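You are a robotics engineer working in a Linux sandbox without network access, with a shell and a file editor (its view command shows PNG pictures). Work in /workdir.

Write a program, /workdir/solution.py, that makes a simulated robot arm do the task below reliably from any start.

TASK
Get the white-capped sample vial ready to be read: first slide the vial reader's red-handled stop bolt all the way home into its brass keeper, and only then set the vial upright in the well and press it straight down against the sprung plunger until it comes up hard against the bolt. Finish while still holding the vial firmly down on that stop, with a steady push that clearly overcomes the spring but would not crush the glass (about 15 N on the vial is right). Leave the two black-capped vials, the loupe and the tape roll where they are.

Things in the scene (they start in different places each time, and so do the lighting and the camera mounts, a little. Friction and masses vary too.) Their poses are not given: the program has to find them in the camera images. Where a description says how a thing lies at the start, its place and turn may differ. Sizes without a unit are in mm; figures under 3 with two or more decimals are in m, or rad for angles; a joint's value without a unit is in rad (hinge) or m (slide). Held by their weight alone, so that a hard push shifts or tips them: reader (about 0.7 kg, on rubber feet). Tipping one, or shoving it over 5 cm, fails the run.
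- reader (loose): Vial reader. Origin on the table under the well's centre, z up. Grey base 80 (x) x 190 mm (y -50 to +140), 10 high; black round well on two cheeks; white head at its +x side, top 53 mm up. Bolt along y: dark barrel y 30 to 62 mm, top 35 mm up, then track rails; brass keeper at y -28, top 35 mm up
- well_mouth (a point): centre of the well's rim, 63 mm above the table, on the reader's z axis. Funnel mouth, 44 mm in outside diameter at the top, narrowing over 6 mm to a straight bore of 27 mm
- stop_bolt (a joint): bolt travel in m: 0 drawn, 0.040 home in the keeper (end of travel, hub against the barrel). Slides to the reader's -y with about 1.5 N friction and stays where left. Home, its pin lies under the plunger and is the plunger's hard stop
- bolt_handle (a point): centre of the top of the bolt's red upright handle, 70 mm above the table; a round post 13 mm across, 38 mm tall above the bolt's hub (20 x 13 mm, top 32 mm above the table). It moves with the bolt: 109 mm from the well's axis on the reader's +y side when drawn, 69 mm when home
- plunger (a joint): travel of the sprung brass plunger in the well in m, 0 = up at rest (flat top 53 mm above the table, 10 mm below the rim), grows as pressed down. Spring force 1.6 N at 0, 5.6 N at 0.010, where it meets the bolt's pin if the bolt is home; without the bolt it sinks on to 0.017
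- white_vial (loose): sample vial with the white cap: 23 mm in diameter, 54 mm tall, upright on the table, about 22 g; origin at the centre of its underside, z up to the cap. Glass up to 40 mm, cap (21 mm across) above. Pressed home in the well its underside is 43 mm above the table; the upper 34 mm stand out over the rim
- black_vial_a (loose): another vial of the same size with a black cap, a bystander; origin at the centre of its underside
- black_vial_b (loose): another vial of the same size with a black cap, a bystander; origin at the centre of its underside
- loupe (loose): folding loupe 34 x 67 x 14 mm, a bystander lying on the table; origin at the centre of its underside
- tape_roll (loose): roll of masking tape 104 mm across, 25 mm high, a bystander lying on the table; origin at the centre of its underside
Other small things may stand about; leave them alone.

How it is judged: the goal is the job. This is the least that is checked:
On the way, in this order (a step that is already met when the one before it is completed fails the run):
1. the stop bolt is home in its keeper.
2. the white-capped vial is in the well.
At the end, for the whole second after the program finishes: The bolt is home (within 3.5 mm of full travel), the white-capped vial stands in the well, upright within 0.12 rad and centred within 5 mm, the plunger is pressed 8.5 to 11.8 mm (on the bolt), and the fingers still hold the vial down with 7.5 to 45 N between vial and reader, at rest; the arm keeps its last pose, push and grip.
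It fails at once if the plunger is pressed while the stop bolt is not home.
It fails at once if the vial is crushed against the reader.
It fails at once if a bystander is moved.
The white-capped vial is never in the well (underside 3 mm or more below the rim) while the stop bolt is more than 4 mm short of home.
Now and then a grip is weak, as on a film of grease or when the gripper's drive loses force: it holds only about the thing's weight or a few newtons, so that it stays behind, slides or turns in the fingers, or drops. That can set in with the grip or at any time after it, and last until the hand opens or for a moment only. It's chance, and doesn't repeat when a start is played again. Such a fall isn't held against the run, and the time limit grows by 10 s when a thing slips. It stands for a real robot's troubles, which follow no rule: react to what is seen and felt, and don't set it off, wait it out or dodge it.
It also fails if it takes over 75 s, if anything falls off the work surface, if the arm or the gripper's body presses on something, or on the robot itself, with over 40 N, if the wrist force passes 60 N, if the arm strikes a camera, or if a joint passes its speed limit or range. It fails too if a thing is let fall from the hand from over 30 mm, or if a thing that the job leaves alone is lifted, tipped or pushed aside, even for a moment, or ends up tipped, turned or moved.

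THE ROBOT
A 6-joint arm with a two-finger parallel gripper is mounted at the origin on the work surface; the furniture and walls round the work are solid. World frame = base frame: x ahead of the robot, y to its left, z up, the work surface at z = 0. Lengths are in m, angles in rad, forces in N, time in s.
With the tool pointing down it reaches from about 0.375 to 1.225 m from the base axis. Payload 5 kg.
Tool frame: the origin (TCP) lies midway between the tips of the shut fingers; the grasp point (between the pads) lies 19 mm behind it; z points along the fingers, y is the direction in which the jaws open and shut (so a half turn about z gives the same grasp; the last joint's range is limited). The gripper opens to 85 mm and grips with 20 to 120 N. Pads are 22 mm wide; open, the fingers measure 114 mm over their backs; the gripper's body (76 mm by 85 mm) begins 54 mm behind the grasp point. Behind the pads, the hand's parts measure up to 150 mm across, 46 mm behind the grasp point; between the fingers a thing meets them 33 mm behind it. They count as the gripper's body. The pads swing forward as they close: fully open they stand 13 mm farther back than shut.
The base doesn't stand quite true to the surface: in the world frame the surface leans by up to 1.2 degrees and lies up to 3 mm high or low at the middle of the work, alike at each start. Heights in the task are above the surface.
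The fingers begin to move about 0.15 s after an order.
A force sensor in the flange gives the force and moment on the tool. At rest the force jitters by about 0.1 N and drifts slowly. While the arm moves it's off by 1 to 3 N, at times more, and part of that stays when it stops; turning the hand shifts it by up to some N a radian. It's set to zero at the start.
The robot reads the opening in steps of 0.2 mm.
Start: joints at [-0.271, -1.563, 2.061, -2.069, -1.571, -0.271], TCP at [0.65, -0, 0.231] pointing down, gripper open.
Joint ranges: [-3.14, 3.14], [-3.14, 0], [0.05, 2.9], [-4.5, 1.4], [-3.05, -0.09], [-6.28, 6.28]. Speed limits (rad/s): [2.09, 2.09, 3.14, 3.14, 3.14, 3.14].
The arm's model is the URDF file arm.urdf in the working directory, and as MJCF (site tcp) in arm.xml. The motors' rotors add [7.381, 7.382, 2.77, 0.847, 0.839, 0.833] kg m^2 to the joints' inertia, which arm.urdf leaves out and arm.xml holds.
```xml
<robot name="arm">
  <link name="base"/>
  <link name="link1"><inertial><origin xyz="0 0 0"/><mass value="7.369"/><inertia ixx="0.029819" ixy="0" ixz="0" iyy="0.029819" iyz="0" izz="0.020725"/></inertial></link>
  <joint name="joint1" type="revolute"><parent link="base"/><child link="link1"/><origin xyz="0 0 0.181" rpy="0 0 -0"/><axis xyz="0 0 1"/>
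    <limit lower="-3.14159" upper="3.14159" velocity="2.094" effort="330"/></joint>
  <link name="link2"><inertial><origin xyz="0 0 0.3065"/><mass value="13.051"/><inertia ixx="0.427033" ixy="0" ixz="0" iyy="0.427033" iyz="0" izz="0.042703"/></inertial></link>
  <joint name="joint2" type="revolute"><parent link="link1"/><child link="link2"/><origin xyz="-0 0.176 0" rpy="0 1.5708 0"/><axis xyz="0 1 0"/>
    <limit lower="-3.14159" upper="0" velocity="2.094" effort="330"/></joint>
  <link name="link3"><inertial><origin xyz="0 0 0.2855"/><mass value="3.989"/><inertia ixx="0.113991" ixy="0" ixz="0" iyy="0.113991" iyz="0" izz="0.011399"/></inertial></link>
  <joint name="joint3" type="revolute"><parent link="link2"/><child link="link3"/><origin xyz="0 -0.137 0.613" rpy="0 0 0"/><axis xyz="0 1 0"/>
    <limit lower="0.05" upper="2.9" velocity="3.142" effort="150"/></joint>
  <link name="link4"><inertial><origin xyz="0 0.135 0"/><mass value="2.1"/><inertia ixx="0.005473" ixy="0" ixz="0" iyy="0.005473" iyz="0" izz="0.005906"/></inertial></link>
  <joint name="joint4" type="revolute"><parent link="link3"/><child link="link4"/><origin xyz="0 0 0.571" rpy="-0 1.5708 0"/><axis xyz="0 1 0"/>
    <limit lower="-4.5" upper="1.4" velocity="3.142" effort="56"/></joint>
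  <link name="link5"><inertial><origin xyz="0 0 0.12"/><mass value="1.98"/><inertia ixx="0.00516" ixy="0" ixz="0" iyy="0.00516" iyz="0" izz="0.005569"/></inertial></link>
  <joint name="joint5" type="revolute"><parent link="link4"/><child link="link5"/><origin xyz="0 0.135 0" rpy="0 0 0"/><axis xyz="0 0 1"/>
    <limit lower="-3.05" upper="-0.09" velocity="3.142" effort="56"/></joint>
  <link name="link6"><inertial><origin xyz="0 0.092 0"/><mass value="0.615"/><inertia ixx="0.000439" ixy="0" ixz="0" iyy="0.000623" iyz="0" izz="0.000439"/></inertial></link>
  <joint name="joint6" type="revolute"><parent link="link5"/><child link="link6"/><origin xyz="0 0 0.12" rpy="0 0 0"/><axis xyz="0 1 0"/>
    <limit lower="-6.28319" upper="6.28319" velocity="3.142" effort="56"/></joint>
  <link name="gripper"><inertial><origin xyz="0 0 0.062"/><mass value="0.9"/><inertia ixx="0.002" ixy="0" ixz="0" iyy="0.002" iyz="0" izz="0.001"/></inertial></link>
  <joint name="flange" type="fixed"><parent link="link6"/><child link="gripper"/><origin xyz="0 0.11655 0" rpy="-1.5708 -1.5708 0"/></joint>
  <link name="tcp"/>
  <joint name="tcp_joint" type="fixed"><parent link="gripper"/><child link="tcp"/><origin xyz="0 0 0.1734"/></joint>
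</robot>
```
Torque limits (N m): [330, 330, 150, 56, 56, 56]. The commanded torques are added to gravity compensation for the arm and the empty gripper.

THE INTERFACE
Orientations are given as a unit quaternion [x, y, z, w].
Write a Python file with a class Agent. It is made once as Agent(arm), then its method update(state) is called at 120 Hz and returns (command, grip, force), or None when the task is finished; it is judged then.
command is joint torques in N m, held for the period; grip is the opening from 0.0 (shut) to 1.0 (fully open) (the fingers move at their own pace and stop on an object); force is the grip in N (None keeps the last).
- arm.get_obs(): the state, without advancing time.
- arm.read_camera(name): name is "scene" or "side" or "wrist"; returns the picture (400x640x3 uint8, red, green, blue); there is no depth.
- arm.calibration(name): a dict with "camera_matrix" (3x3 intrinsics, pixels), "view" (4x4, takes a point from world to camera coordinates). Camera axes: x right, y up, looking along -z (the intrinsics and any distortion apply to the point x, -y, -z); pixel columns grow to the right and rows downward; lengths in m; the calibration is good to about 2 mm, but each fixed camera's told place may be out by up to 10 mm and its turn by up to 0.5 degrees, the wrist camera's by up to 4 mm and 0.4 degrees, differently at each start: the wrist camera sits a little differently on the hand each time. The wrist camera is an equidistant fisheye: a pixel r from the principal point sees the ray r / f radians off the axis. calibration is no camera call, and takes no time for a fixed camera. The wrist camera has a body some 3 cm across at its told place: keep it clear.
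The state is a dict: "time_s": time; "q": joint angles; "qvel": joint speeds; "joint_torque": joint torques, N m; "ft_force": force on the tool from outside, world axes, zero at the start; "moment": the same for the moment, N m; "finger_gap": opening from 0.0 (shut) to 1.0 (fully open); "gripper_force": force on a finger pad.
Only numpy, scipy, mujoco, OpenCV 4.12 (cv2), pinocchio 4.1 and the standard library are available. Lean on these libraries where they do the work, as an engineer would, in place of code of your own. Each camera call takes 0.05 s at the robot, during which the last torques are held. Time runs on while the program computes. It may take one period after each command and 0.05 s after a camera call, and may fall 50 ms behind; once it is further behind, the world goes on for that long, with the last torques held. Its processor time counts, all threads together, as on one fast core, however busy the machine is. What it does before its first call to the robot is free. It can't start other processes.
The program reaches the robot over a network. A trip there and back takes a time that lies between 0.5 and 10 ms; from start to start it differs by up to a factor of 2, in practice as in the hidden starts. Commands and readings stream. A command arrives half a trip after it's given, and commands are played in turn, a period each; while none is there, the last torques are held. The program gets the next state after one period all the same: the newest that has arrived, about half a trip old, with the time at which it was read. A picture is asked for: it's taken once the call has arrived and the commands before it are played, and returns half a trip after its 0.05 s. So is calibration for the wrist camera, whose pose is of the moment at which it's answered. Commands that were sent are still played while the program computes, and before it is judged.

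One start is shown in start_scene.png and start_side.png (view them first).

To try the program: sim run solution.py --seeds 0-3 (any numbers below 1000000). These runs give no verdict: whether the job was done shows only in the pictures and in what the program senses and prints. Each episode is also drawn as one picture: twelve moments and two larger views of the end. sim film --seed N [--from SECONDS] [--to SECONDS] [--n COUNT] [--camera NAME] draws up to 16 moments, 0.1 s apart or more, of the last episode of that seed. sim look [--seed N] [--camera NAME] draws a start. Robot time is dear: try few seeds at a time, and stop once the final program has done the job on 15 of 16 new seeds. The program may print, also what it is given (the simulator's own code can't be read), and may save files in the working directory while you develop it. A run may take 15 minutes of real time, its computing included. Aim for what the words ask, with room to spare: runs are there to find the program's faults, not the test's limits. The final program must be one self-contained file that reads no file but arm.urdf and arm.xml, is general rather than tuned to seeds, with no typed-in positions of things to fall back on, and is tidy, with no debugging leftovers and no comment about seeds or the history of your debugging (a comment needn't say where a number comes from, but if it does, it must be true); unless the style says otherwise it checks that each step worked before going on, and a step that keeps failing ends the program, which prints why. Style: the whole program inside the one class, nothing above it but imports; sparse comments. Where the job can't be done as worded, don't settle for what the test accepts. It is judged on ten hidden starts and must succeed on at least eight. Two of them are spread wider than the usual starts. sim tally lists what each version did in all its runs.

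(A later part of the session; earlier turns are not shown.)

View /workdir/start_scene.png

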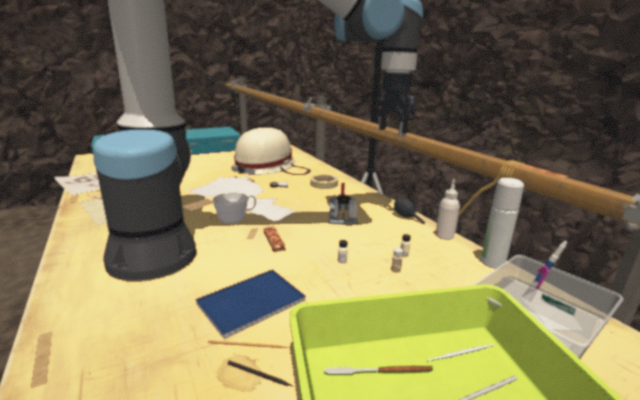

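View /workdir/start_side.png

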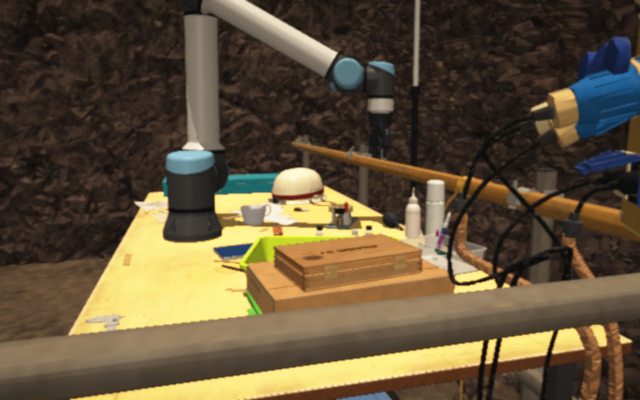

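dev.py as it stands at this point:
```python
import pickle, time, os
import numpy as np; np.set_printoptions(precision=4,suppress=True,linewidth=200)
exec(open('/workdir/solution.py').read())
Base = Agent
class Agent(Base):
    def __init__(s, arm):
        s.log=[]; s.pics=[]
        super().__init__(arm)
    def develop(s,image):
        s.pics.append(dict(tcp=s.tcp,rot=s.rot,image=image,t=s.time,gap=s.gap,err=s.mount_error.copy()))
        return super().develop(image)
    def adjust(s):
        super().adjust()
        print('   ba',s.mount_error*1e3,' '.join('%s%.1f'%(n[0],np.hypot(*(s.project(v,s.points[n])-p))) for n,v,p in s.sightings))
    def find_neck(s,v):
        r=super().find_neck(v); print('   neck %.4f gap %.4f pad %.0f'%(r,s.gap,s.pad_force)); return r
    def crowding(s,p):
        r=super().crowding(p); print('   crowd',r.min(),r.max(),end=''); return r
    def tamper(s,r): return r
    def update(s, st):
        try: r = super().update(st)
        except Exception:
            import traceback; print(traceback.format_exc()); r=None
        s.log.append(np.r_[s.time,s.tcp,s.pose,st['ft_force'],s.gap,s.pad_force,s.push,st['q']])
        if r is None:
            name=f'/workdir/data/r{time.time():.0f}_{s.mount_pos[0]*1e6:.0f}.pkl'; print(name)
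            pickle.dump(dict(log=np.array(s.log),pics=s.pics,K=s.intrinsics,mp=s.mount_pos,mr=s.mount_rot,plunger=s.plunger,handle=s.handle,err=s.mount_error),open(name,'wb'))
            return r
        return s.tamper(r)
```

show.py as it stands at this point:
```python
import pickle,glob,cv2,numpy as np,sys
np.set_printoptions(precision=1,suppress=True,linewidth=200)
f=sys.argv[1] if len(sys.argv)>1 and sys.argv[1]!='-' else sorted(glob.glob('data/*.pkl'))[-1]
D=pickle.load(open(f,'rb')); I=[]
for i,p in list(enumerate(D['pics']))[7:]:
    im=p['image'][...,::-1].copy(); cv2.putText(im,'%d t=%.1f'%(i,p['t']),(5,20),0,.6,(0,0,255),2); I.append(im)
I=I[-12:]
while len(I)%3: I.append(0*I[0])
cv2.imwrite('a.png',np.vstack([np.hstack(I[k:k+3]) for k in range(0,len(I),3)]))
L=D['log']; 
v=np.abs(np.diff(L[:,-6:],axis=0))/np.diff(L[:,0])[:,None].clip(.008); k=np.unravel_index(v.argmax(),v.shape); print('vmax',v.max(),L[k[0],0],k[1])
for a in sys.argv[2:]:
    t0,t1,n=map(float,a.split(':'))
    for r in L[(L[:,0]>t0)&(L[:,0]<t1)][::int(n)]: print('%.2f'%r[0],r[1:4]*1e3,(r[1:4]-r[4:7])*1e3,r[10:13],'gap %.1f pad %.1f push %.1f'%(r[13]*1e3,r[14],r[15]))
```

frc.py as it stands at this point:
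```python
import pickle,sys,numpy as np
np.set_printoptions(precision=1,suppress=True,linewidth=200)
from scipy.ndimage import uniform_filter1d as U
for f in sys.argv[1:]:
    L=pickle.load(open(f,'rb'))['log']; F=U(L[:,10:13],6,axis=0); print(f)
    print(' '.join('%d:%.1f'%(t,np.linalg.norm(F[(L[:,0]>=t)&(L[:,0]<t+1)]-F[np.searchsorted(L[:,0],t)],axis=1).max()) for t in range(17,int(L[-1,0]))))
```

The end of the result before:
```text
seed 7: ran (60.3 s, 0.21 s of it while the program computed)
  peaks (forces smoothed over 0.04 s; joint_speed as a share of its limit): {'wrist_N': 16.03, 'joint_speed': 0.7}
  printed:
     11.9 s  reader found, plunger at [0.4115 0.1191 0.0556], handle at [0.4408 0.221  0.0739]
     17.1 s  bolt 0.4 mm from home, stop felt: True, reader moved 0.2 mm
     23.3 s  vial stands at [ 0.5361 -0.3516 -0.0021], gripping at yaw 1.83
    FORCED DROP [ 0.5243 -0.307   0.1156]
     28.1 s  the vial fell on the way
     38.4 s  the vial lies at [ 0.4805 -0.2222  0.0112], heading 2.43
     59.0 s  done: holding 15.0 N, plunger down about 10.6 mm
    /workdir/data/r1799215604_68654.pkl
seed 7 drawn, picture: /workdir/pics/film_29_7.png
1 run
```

```bash
cd /workdir; sim run solution.py --seeds 100-115 2>&1 | grep -v 'printed\|drawn' | sed 's/(forces smoothed.*limit)//' | cut -c1-160; ls pics | grep -E '_1[01][0-9].png'
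```

```text
seed 100: ran (32.35 s, 0.13 s of it while the program computed)
  peaks : {'wrist_N': 17.49, 'joint_speed': 0.7}
     12.0 s  reader found, plunger at [0.4318 0.0922 0.0548], handle at [0.4806 0.1785 0.0724]
     17.0 s  bolt -0.2 mm from home, stop felt: True, reader moved 0.1 mm
     22.3 s  vial stands at [ 0.4823 -0.3045 -0.0013], gripping at yaw 0.00
     27.6 s  over the well: the vial has slid 0.0 mm, grip 59 N
     31.0 s  done: holding 15.4 N, plunger down about 9.1 mm
seed 101: ran (30.22 s, 0.13 s of it while the program computed)
  peaks : {'wrist_N': 16.84, 'joint_speed': 0.67}
     11.3 s  reader found, plunger at [ 0.5338 -0.0218  0.0525], handle at [0.5257 0.0839 0.0715]
     16.7 s  bolt -0.1 mm from home, stop felt: True, reader moved 0.1 mm
     21.1 s  vial stands at [ 0.4253 -0.1138  0.0013], gripping at yaw 0.00
     25.6 s  over the well: the vial has slid 0.0 mm, grip 59 N
     28.9 s  done: holding 14.9 N, plunger down about 9.2 mm
seed 102: ran (31.22 s, 0.14 s of it while the program computed)
  peaks : {'wrist_N': 17.02, 'joint_speed': 0.66}
     11.8 s  reader found, plunger at [ 0.4257 -0.077   0.0532], handle at [0.4519 0.0218 0.0723]
     17.4 s  bolt -0.4 mm from home, stop felt: False, reader moved 2.0 mm
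     21.9 s  vial stands at [ 0.5999 -0.1845 -0.0022], gripping at yaw 0.52
     26.5 s  over the well: the vial has slid 0.5 mm, grip 59 N
     29.9 s  done: holding 15.3 N, plunger down about 9.8 mm
seed 103: ran (35.59 s, 0.14 s of it while the program computed)
  peaks : {'wrist_N': 16.36, 'joint_speed': 0.7}
     11.6 s  reader found, plunger at [ 0.5145 -0.0916  0.0529], handle at [0.5276 0.0078 0.0711]
     17.2 s  bolt -0.1 mm from home, stop felt: False, reader moved 1.9 mm
     22.4 s  vial stands at [ 0.3521 -0.3399  0.0011], gripping at yaw 1.31
     24.7 s  poor grip: 14 N at 22 mm
     26.0 s  vial stands at [ 0.3526 -0.3399  0.0011], gripping at yaw 1.31
     30.9 s  over the well: the vial has slid 1.0 mm, grip 59 N
     34.3 s  done: holding 14.9 N, plunger down about 10.0 mm
seed 104: ran (32.87 s, 0.14 s of it while the program computed)
  peaks : {'wrist_N': 16.92, 'joint_speed': 0.69}
     11.9 s  reader found, plunger at [ 0.487  -0.0022  0.0534], handle at [0.5371 0.0904 0.0711]
     17.1 s  bolt -0.1 mm from home, stop felt: True, reader moved 0.1 mm
     22.2 s  vial stands at [ 0.561  -0.3328 -0.0028], gripping at yaw 0.26
     28.1 s  over the well: the vial has slid 1.0 mm, grip 59 N
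     31.5 s  done: holding 14.9 N, plunger down about 10.4 mm
seed 105: ran (31.52 s, 0.14 s of it while the program computed)
  peaks : {'wrist_N': 17.21, 'joint_speed': 0.69}
     11.5 s  reader found, plunger at [0.5645 0.0808 0.0526], handle at [0.5727 0.1852 0.0724]
     17.2 s  bolt -0.2 mm from home, stop felt: False, reader moved 1.8 mm
     22.1 s  vial stands at [ 0.4373 -0.1952  0.001 ], gripping at yaw 0.00
     26.9 s  over the well: the vial has slid 0.5 mm, grip 59 N
     30.2 s  done: holding 15.0 N, plunger down about 8.6 mm
seed 106: ran (31.17 s, 0.14 s of it while the program computed)
  peaks : {'wrist_N': 16.66, 'joint_speed': 0.7}
     11.5 s  reader found, plunger at [ 0.5565 -0.0079  0.0526], handle at [0.5723 0.0903 0.071 ]
     16.6 s  bolt -0.1 mm from home, stop felt: True, reader moved 0.1 mm
     21.5 s  vial stands at [ 0.4086 -0.2895  0.    ], gripping at yaw 0.00
     26.4 s  over the well: the vial has slid 0.5 mm, grip 59 N
     29.8 s  done: holding 15.2 N, plunger down about 9.9 mm
seed 107: ran (31.79 s, 0.14 s of it while the program computed)
  peaks : {'wrist_N': 15.8, 'joint_speed': 0.69}
     11.2 s  reader found, plunger at [0.5152 0.0279 0.0534], handle at [0.4532 0.1115 0.0731]
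     16.5 s  bolt -0.1 mm from home, stop felt: True, reader moved 0.1 mm
     21.9 s  vial stands at [ 0.485  -0.3727 -0.0015], gripping at yaw 1.83
     27.1 s  over the well: the vial has slid 0.5 mm, grip 59 N
     30.5 s  done: holding 15.0 N, plunger down about 9.4 mm
seed 108: ran (30.4 s, 0.16 s of it while the program computed)
  peaks : {'wrist_N': 16.65, 'joint_speed': 0.66}
     11.3 s  reader found, plunger at [ 0.5042 -0.0209  0.0526], handle at [0.4859 0.084  0.072 ]
     16.7 s  bolt -0.5 mm from home, stop felt: True, reader moved 0.1 mm
     21.0 s  vial stands at [ 0.5378 -0.2427 -0.0016], gripping at yaw 0.00
     25.7 s  over the well: the vial has slid 0.0 mm, grip 59 N
     29.1 s  done: holding 15.2 N, plunger down about 9.1 mm
seed 109: ran (31.51 s, 0.13 s of it while the program computed)
  peaks : {'wrist_N': 15.98, 'joint_speed': 0.7}
     11.8 s  reader found, plunger at [0.4551 0.0392 0.0548], handle at [0.5002 0.1317 0.0733]
     17.0 s  bolt -0.1 mm from home, stop felt: True, reader moved 0.0 mm
     22.1 s  vial stands at [ 0.4258 -0.2113  0.0015], gripping at yaw 0.00
     26.8 s  over the well: the vial has slid 0.5 mm, grip 59 N
     30.2 s  done: holding 15.2 N, plunger down about 9.1 mm
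seed 110: ran (30.71 s, 0.14 s of it while the program computed)
  peaks : {'wrist_N': 16.46, 'joint_speed': 0.65}
     11.3 s  reader found, plunger at [0.5405 0.0162 0.0528], handle at [0.5059 0.1173 0.0718]
     16.6 s  bolt 0.1 mm from home, stop felt: True, reader moved 0.1 mm
     21.1 s  vial stands at [ 0.5685 -0.2991 -0.0022], gripping at yaw 0.79
     26.0 s  over the well: the vial has slid 0.5 mm, grip 59 N
     29.4 s  done: holding 15.2 N, plunger down about 9.5 mm
seed 111: ran (30.32 s, 0.12 s of it while the program computed)
  peaks : {'wrist_N': 15.99, 'joint_speed': 0.69}
     11.3 s  reader found, plunger at [ 0.4664 -0.0361  0.0532], handle at [0.4317 0.0593 0.0723]
     16.9 s  bolt -0.1 mm from home, stop felt: False, reader moved 1.9 mm
     21.1 s  vial stands at [ 0.4077 -0.2132  0.0009], gripping at yaw 0.00
     25.7 s  over the well: the vial has slid 0.5 mm, grip 59 N
     29.0 s  done: holding 15.3 N, plunger down about 9.3 mm
seed 112: ran (32.2 s, 0.13 s of it while the program computed)
  peaks : {'wrist_N': 16.99, 'joint_speed': 0.7}
     12.1 s  reader found, plunger at [ 0.5188 -0.0124  0.0526], handle at [0.5989 0.06   0.071 ]
     17.5 s  bolt -0.3 mm from home, stop felt: True, reader moved 0.1 mm
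     22.8 s  vial stands at [ 0.6022 -0.2385 -0.0024], gripping at yaw 0.79
     27.4 s  over the well: the vial has slid 1.0 mm, grip 59 N
     30.9 s  done: holding 15.5 N, plunger down about 10.1 mm
seed 113: ran (30.01 s, 0.13 s of it while the program computed)
  peaks : {'wrist_N': 17.62, 'joint_speed': 0.66}
     11.3 s  reader found, plunger at [0.4642 0.0359 0.0536], handle at [0.4344 0.1359 0.0732]
     16.5 s  bolt 0.1 mm from home, stop felt: True, reader moved 0.2 mm
     20.7 s  vial stands at [ 5.272e-01 -1.470e-01 -3.000e-04], gripping at yaw 0.00
     25.3 s  over the well: the vial has slid 0.5 mm, grip 59 N
     28.7 s  done: holding 15.2 N, plunger down about 9.1 mm
seed 114: ran (32.64 s, 0.14 s of it while the program computed)
  peaks : {'wrist_N': 16.9, 'joint_speed': 0.69}
     11.4 s  reader found, plunger at [ 0.5388 -0.1503  0.0511], handle at [ 0.5212 -0.0489  0.0712]
     17.1 s  bolt -0.2 mm from home, stop felt: False, reader moved 1.6 mm
     22.8 s  vial stands at [ 6.272e-01 -3.150e-01 -6.000e-04], gripping at yaw 2.62
     28.2 s  over the well: the vial has slid 0.0 mm, grip 59 N
     31.3 s  done: holding 14.8 N, plunger down about 6.2 mm
seed 115: ran (31.11 s, 0.14 s of it while the program computed)
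  peaks : {'wrist_N': 16.02, 'joint_speed': 0.67}
     11.5 s  reader found, plunger at [ 0.4224 -0.0451  0.0536], handle at [0.4174 0.0637 0.0733]
     17.3 s  bolt -0.1 mm from home, stop felt: False, reader moved 1.8 mm
     21.9 s  vial stands at [ 0.4072 -0.2488  0.001 ], gripping at yaw -0.26
     26.5 s  over the well: the vial has slid 0.5 mm, grip 59 N
     29.8 s  done: holding 14.9 N, plunger down about 8.8 mm
16 run
film_45_100.png
film_45_101.png
film_45_102.png
film_45_103.png
film_45_104.png
film_45_105.png
film_45_106.png
film_45_107.png
film_45_108.png
film_45_109.png
film_45_110.png
film_45_111.png
film_45_112.png
film_45_113.png
film_45_114.png
film_45_115.png
```

```bash
cd /workdir; python - <<'E'
import cv2,numpy as np
I=[cv2.imread(f'pics/film_45_{s}.png') for s in range(100,116)]
W=[cv2.resize(i[780:1020,170:490],(400,300)) for i in I]
cv2.imwrite('b.png',np.vstack([np.hstack(W[k:k+4]) for k in range(0,16,4)]))
S=[np.vstack([cv2.resize(x,None,fx=2.6,fy=2.6,interpolation=cv2.INTER_CUBIC) for x in (i[80:175,105:255],i[530:625,1005:1155])]) for i in I]
cv2.imwrite('c.png',np.vstack([np.hstack(S[k:k+4]) for k in range(0,16,4)]))
E
sim run dev.py --seeds 114 | sed 's/   crowd [0-9]* [0-9]*//g' | cut -c1-220; python show.py - 28.6:31.4:10 | cut -c1-100; python frc.py $(ls data/*.pkl | tail -1)
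```

View /workdir/b.png

View /workdir/c.png

View /workdir/a.png

```text
seed 114: ran (32.6 s, 0.13 s of it while the program computed)
  peaks (forces smoothed over 0.04 s; joint_speed as a share of its limit): {'wrist_N': 16.8, 'joint_speed': 0.7}
  printed:
       ba [ 1.7978  0.895  -2.2369 -2.2349 -1.2984 -0.0971 -0.7357] p0.1 p0.2 p0.3 p0.1 p0.1 p0.1 h0.3 h0.1 h0.1 h0.2 h0.1 h0.0 h0.1 h0.1 h0.0
       ba [ 1.379   1.0227 -2.8297 -0.6558 -1.4987 -0.1692  0.547 ] p0.2 p0.2 p0.3 p0.1 p0.1 p0.0 h0.3 h0.1 h0.1 h0.3 h0.0 h0.1 h0.1 h0.1 h0.1 p0.2 h0.2
     11.4 s  reader found, plunger at [ 0.5388 -0.1503  0.0511], handle at [ 0.5212 -0.0489  0.0712]
     17.1 s  bolt -0.2 mm from home, stop felt: False, reader moved 1.6 mm
       ba [ 1.3789  1.0237 -2.8395 -0.6569 -1.505  -0.1609  0.5523] p0.2 p0.2 p0.3 p0.1 p0.1 p0.0 h0.3 h0.1 h0.1 h0.3 h0.0 h0.1 h0.1 h0.1 h0.1 p0.2 h0.2 c0.0 c0.0
       ba [ 1.3111  0.9501 -2.7734 -0.4226 -1.3674 -0.117   0.4426] p0.2 p0.2 p0.3 p0.1 p0.1 p0.0 h0.4 h0.1 h0.1 h0.3 h0.0 h0.1 h0.1 h0.1 h0.1 p0.2 h0.2 c0.0 c0.1 c0.0
     22.8 s  vial stands at [ 0.6272 -0.3151 -0.0006], gripping at yaw 2.62
       neck -0.0170 gap 0.0205 pad 59
       neck -0.0170 gap 0.0205 pad 59
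       neck -0.0170 gap 0.0205 pad 59
     28.2 s  over the well: the vial has slid 0.0 mm, grip 59 N
     31.3 s  done: holding 14.6 N, plunger down about 6.2 mm
    /workdir/data/r1799215901_68647.pkl
seed 114 drawn, picture: /workdir/pics/film_46_114.png
1 run
vmax 2.205052009213711 20.725 5
28.61 [ 539.2 -151.9   89.3] [ 0.1 -0.1  0.2] [-2.4  1.9 -0.1] gap 20.5 pad 58.7 push 0.0
28.69 [ 539.2 -151.8   89.1] [0. 0. 0.] [-2.4  1.8 -0.2] gap 20.5 pad 58.7 push 0.0
28.77 [ 539.1 -151.8   89.1] [-0.   0.1 -0.1] [-2.8  1.7 -0.3] gap 20.5 pad 58.7 push 0.0
28.86 [ 539.1 -151.8   89.1] [-0.   0.  -0.1] [-2.7  1.8 -0.4] gap 20.5 pad 58.7 push 0.0
28.94 [ 539.1 -151.8   88.7] [ 0.  -0.   0.2] [-3.   2.2 -0. ] gap 20.5 pad 58.7 push 0.0
29.02 [ 539.1 -151.9   87.4] [-0. -0.  0.] [-3.6  2.1 -0.3] gap 20.5 pad 58.7 push 0.0
29.11 [ 539.1 -151.8   86.4] [-0.1  0.  -0.1] [-3.3  2.2  0.2] gap 20.5 pad 58.7 push 0.0
29.19 [ 539.1 -151.8   85.4] [-0. -0. -0.] [-3.   2.3  0.3] gap 20.5 pad 58.7 push 0.0
29.27 [ 539.1 -151.8   84.4] [-0.  0. -0.] [-3.4  1.8  0.1] gap 20.5 pad 58.7 push 0.0
29.36 [ 539.1 -151.8   83.4] [-0.  0. -0.] [-3.5  1.5 -0. ] gap 20.5 pad 58.7 push 0.0
29.44 [ 539.1 -151.8   82.4] [-0.  0. -0.] [-3.3  2.  -0.3] gap 20.5 pad 58.7 push 0.0
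29.52 [ 539.2 -151.9   81.4] [ 0. -0.  0.] [-3.   1.4  0.9] gap 20.5 pad 58.8 push 0.0
29.61 [ 539.3 -151.9   80.6] [ 0.1 -0.1  0.2] [-2.4  1.3  1.5] gap 20.5 pad 58.8 push 0.0
29.69 [ 539.3 -152.    79.6] [ 0.2 -0.1  0.2] [-3.6  1.6  1.7] gap 20.5 pad 58.9 push 0.0
29.77 [ 539.3 -152.    78.7] [ 0.2 -0.2  0.2] [-3.2  2.   2. ] gap 20.5 pad 58.9 push 0.0
29.86 [ 539.4 -152.    77.7] [ 0.2 -0.2  0.3] [-3.2  1.8  2.5] gap 20.5 pad 59.0 push 0.0
29.94 [ 539.4 -152.1   76.8] [ 0.3 -0.2  0.4] [-3.   1.7  2.9] gap 20.5 pad 59.0 push 0.0
30.02 [ 539.5 -152.1   75.8] [ 0.4 -0.3  0.4] [-3.4  1.9  3.5] gap 20.5 pad 59.0 push 0.0
30.11 [ 539.6 -152.1   74.9] [ 0.4 -0.3  0.5] [-3.5  2.2  3.9] gap 20.5 pad 59.1 push 0.0
30.19 [ 539.6 -152.2   73.9] [ 0.5 -0.4  0.5] [-3.4  1.8  4.3] gap 20.5 pad 59.1 push 0.0
30.27 [ 539.6 -152.2   73. ] [ 0.5 -0.4  0.6] [-3.5  1.9  5. ] gap 20.5 pad 59.2 push 0.0
30.36 [ 539.7 -152.2   72. ] [ 0.6 -0.4  0.6] [-3.3  1.4  5.5] gap 20.5 pad 59.2 push 0.0
30.44 [ 539.9 -152.4   71.3] [ 0.8 -0.5  0.6] [-3.2  1.8  9. ] gap 20.5 pad 59.7 push 1.3
30.52 [ 540.  -152.4   71.4] [ 0.8 -0.5  0.7] [-2.5  1.2  8.7] gap 20.5 pad 59.6 push 5.2
30.61 [ 539.8 -152.3   71.3] [ 0.7 -0.4  0.6] [-1.5  0.7 10.4] gap 20.5 pad 59.7 push 8.8
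30.69 [ 539.7 -152.2   71.2] [ 0.5 -0.4  0.4] [-1.3  0.5 11.8] gap 20.5 pad 59.8 push 11.4
30.77 [ 539.6 -152.2   71. ] [ 0.5 -0.3  0.3] [-1.3  0.6 13.1] gap 20.5 pad 59.9 push 13.0
30.86 [ 539.6 -152.2   71. ] [ 0.5 -0.3  0.3] [-1.2  0.2 13.7] gap 20.5 pad 60.0 push 14.0
30.94 [ 539.6 -152.1   71. ] [ 0.4 -0.3  0.2] [-1.1  0.2 13.7] gap 20.5 pad 60.0 push 14.7
31.02 [ 539.6 -152.1   70.9] [ 0.4 -0.2  0.2] [-1.1  0.1 14.3] gap 20.5 pad 60.1 push 15.1
31.11 [ 539.5 -152.1   70.9] [ 0.4 -0.2  0.2] [-1.3  0.1 14.2] gap 20.5 pad 60.1 push 15.4
31.19 [ 539.5 -152.1   70.9] [ 0.4 -0.2  0.2] [-1.3  0.3 14.4] gap 20.5 pad 60.1 push 15.6
31.27 [ 539.5 -152.1   70.9] [ 0.4 -0.2  0.2] [-1.4  0.5 14.5] gap 20.5 pad 60.1 push 15.8
data/r1799215901_68647.pkl
17:2.3 18:4.1 19:2.1 20:3.2 21:3.0 22:4.6 23:1.8 24:5.1 25:7.2 26:4.0 27:3.3 28:3.4 29:3.3 30:11.3
```

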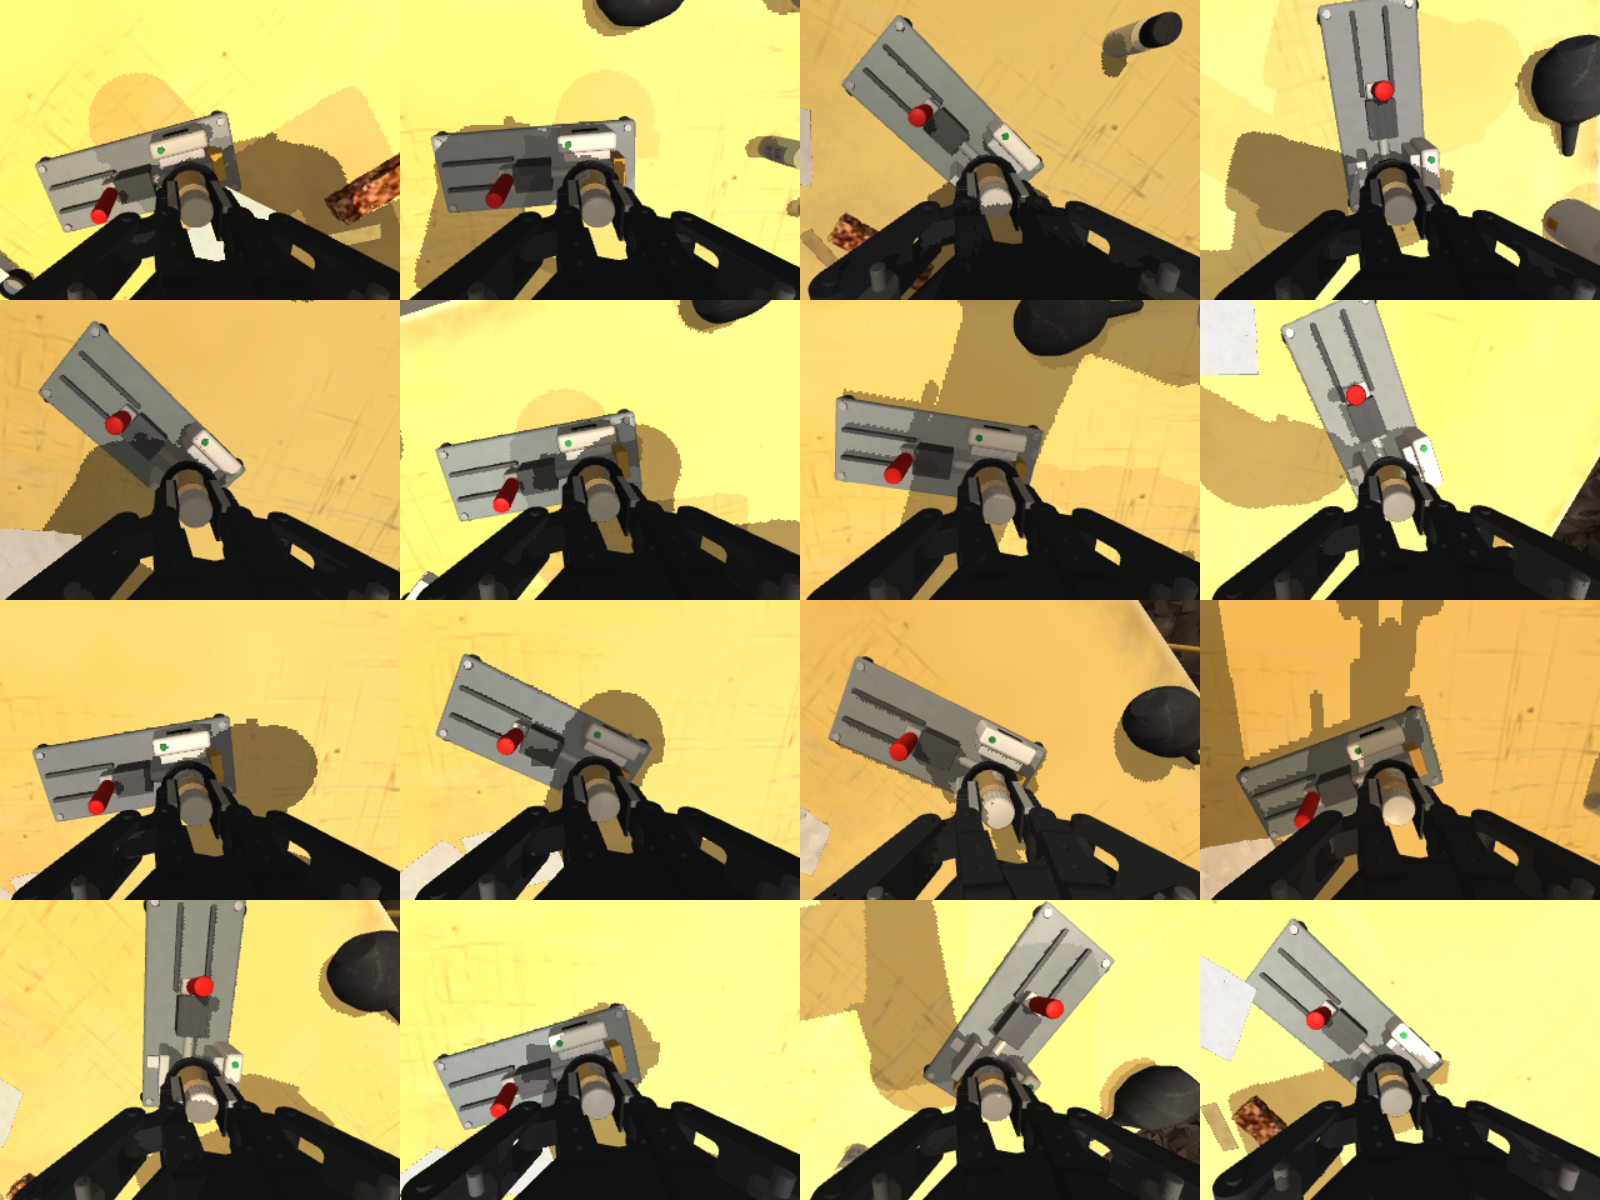

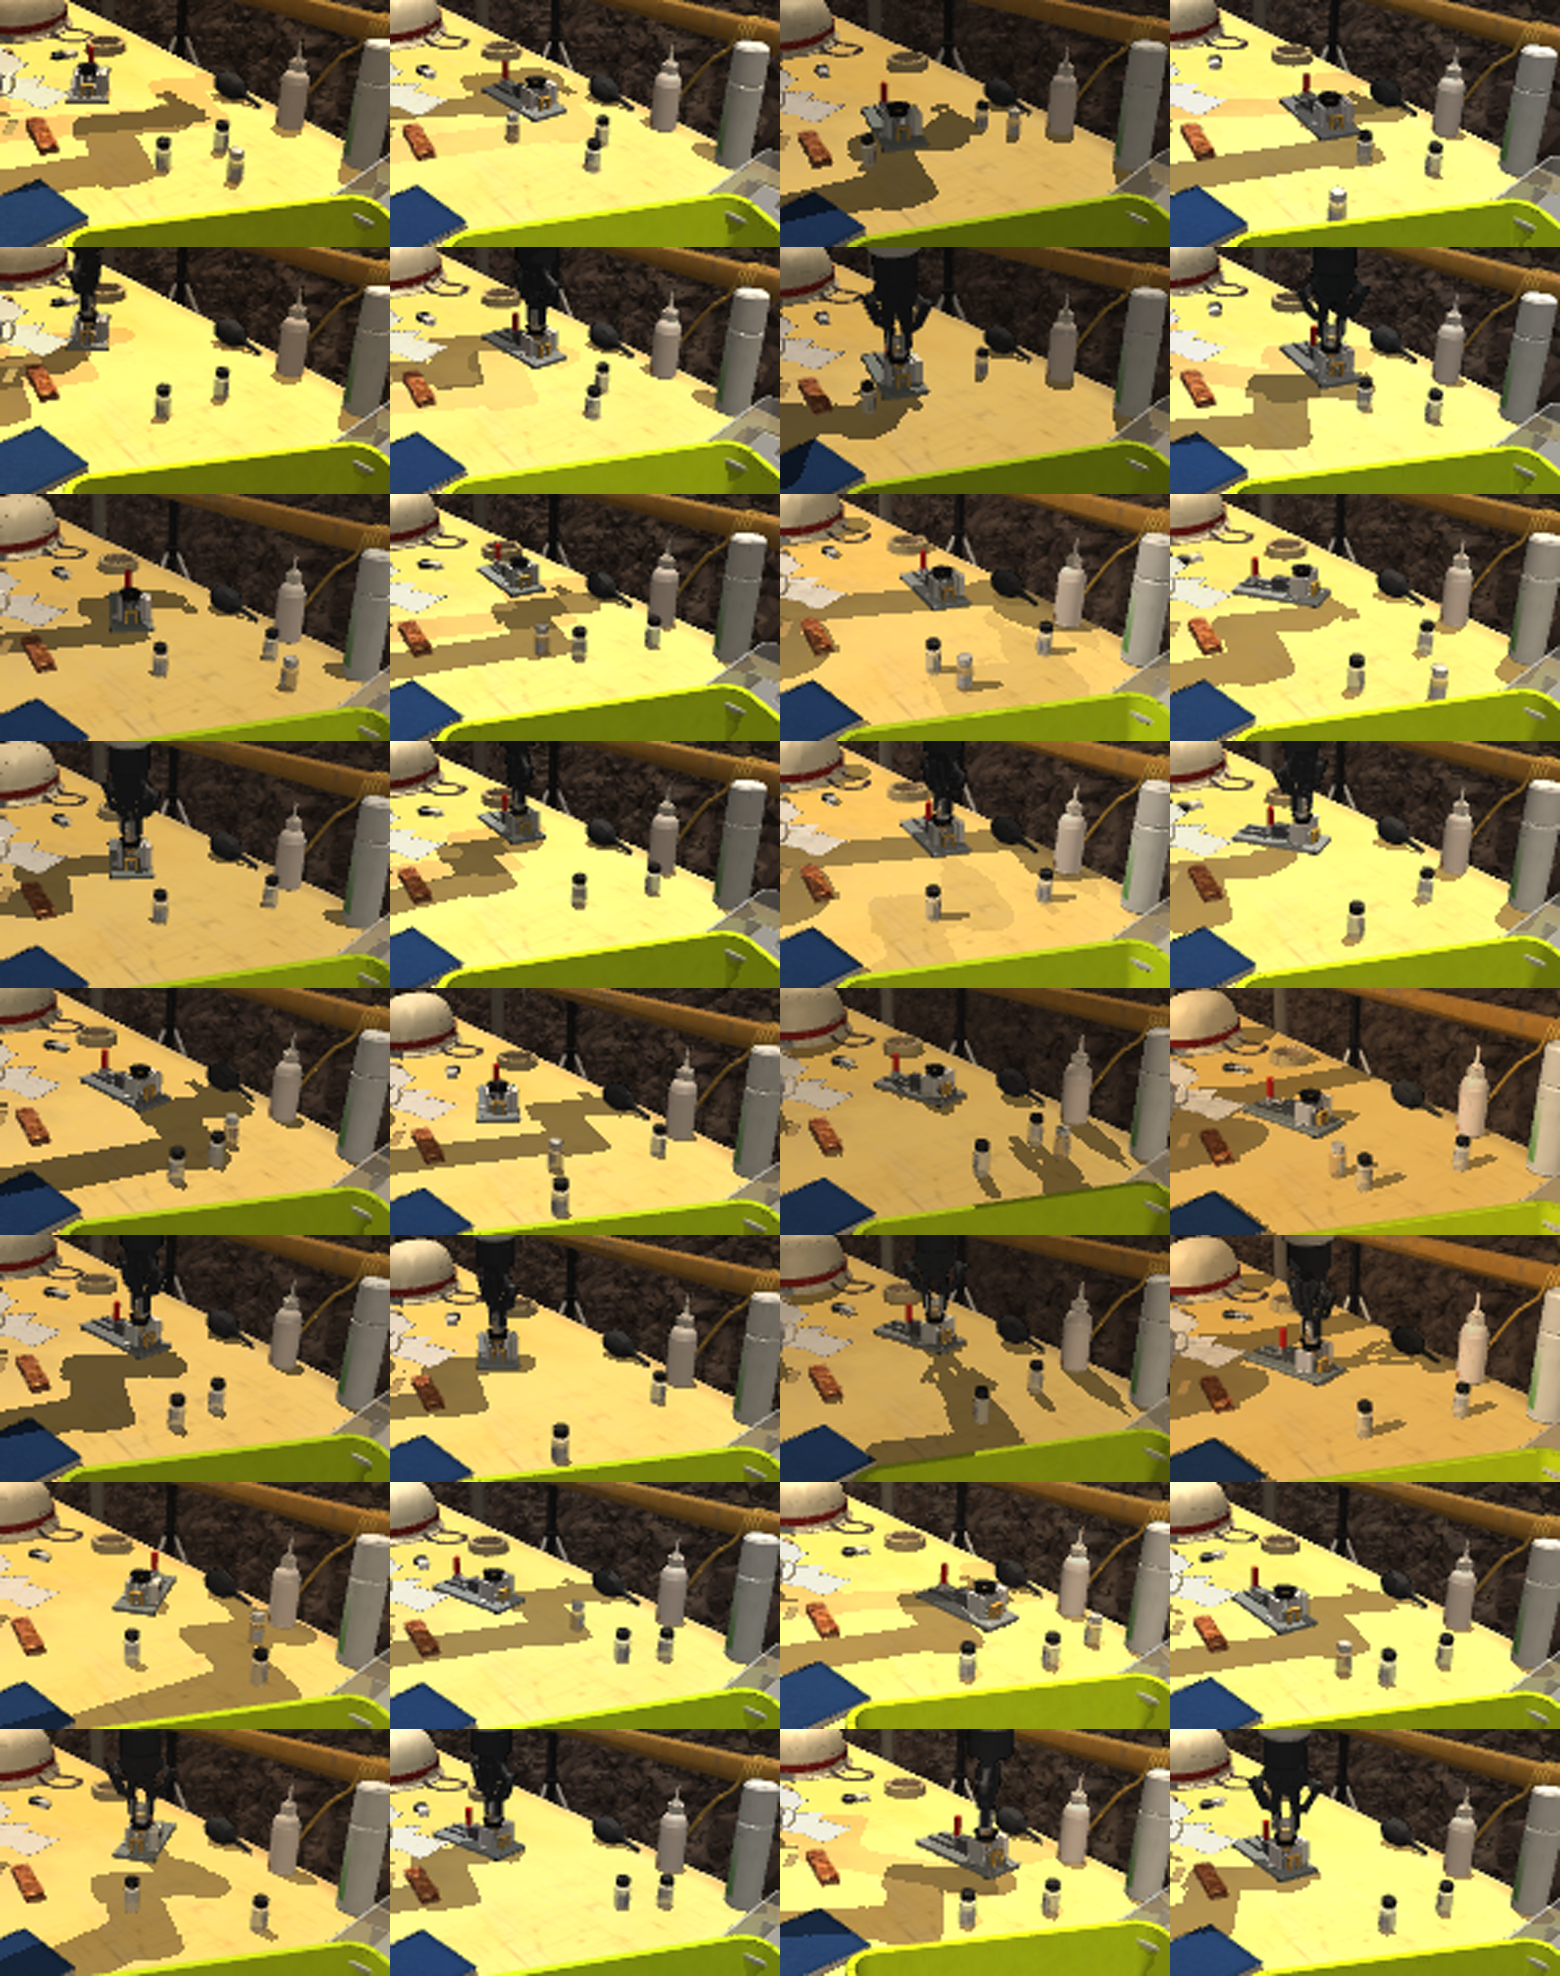

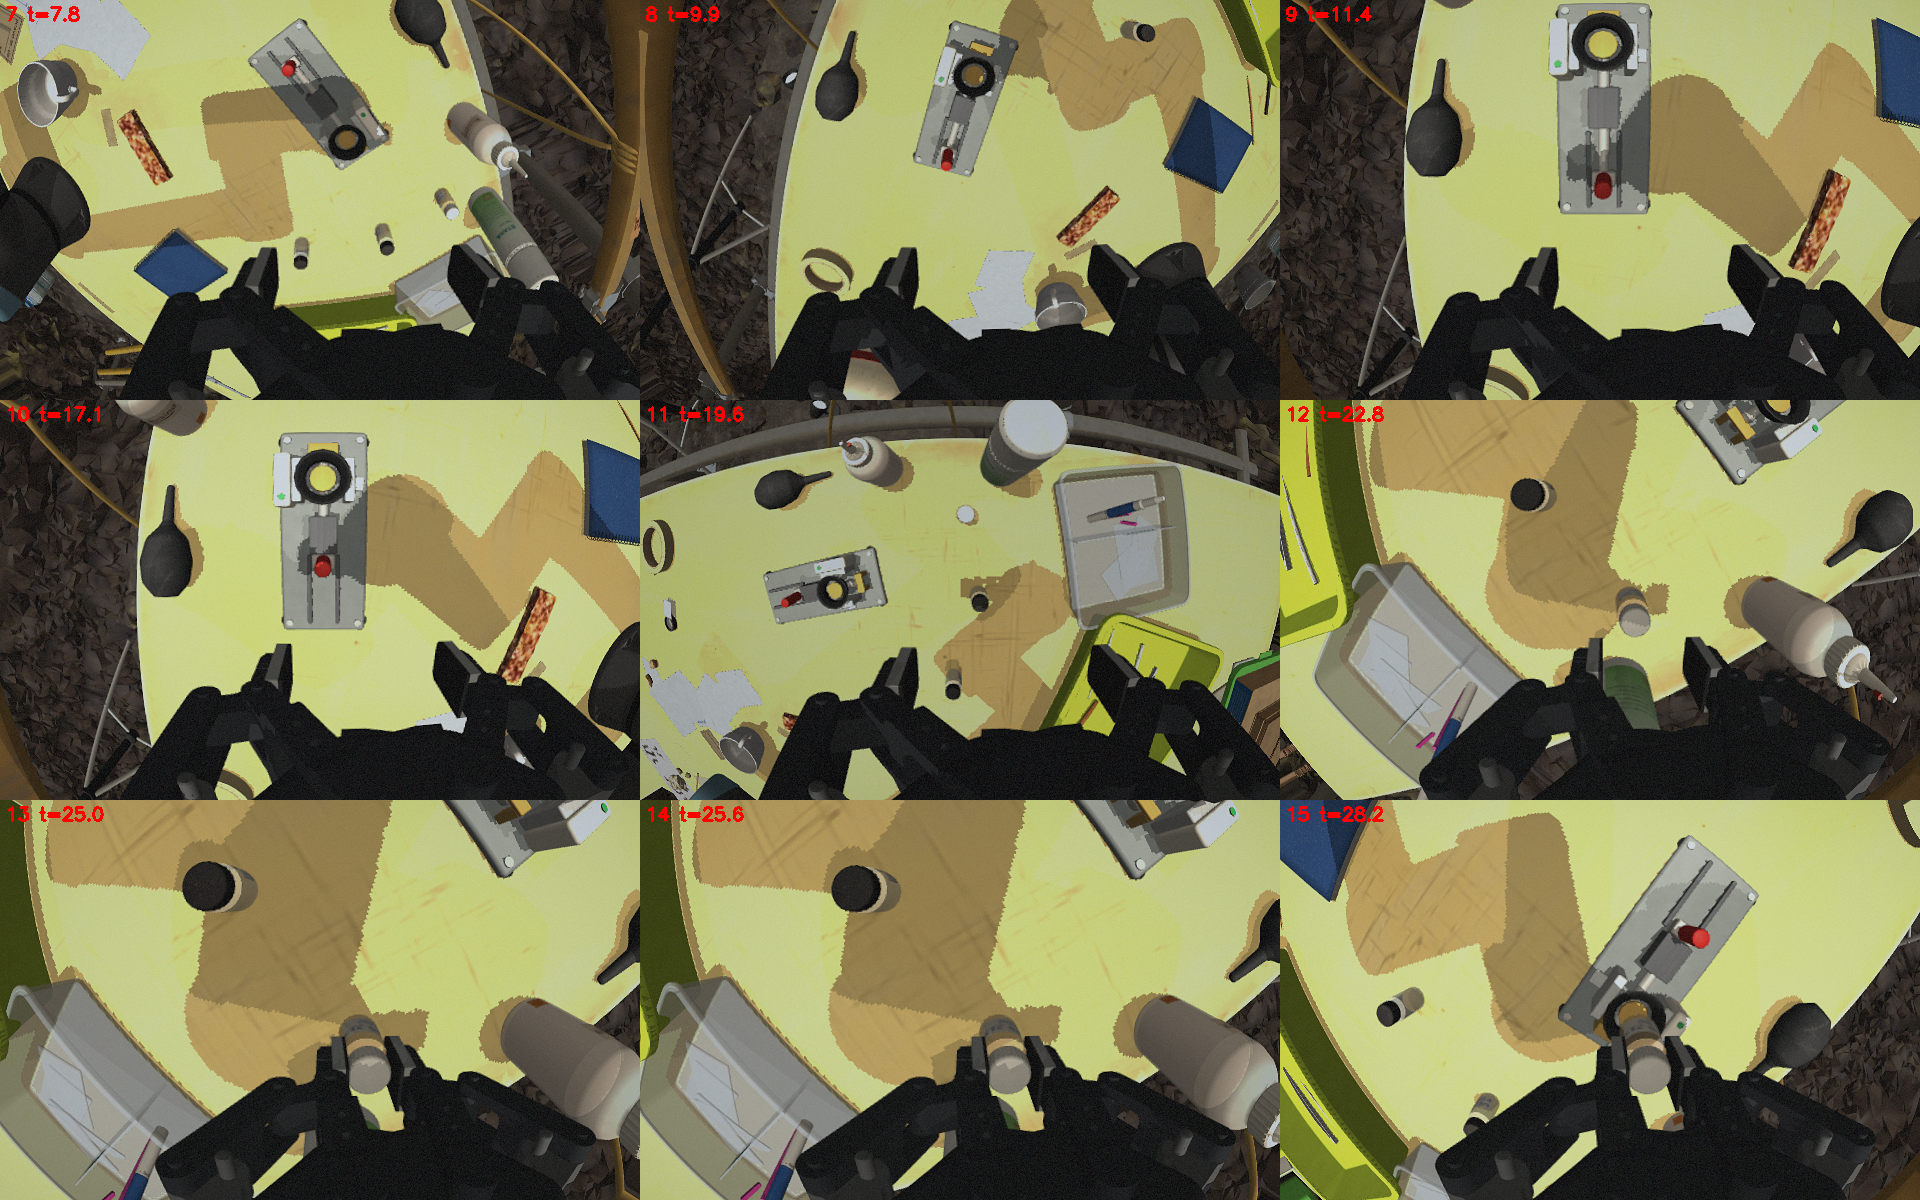

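```bash
cd /workdir; sim tally | tail -30; grep -n 'print\|dbg\|seed\|open(' solution.py; mkdir -p devtools; mv an*.py t[1-4].py dev.py drop.py weak.py probe* off.py show.py frc.py data a.png b.png c.png devtools/; rm -rf __pycache__; ls; wc -l solution.py
```

```text
version 1, probe.py: 1 runs, on seeds 0; peak wrist force 2 N, highest fall 0 mm, largest shift of a thing to be left alone 0 mm
version 2, dev.py: 5 runs, on seeds 4,7,9,11,14; peak wrist force 3 N, highest fall 0 mm, largest shift of a thing to be left alone 0 mm
version 3, dev.py: 1 runs, on seeds 11; peak wrist force 16 N, highest fall 0 mm, largest shift of a thing to be left alone 0 mm
version 4, dev.py: 13 runs, on seeds 4,7,9,14,20-27,114; peak wrist force 18 N, highest fall 2 mm, largest shift of a thing to be left alone 0 mm
version 5, drop.py: 3 runs, on seeds 7,12-13; peak wrist force 7 N, highest fall 65 mm, largest shift of a thing to be left alone 0 mm
version 6, drop.py: 4 runs, on seeds 5,7-8; peak wrist force 16 N, highest fall 65 mm, largest shift of a thing to be left alone 0 mm
version 7, weak.py: 3 runs, on seeds 20,22-23; peak wrist force 17 N, highest fall 1 mm, largest shift of a thing to be left alone 0 mm
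version 8, solution.py as it stands: 16 runs, on seeds 100-115; peak wrist force 18 N, highest fall 0 mm, largest shift of a thing to be left alone 0 mm
74:        print(f"{self.time:5.1f} s  {text}")
arm.urdf
arm.xml
devtools
pics
solution.py
start_scene.png
start_side.png
760 solution.py
```

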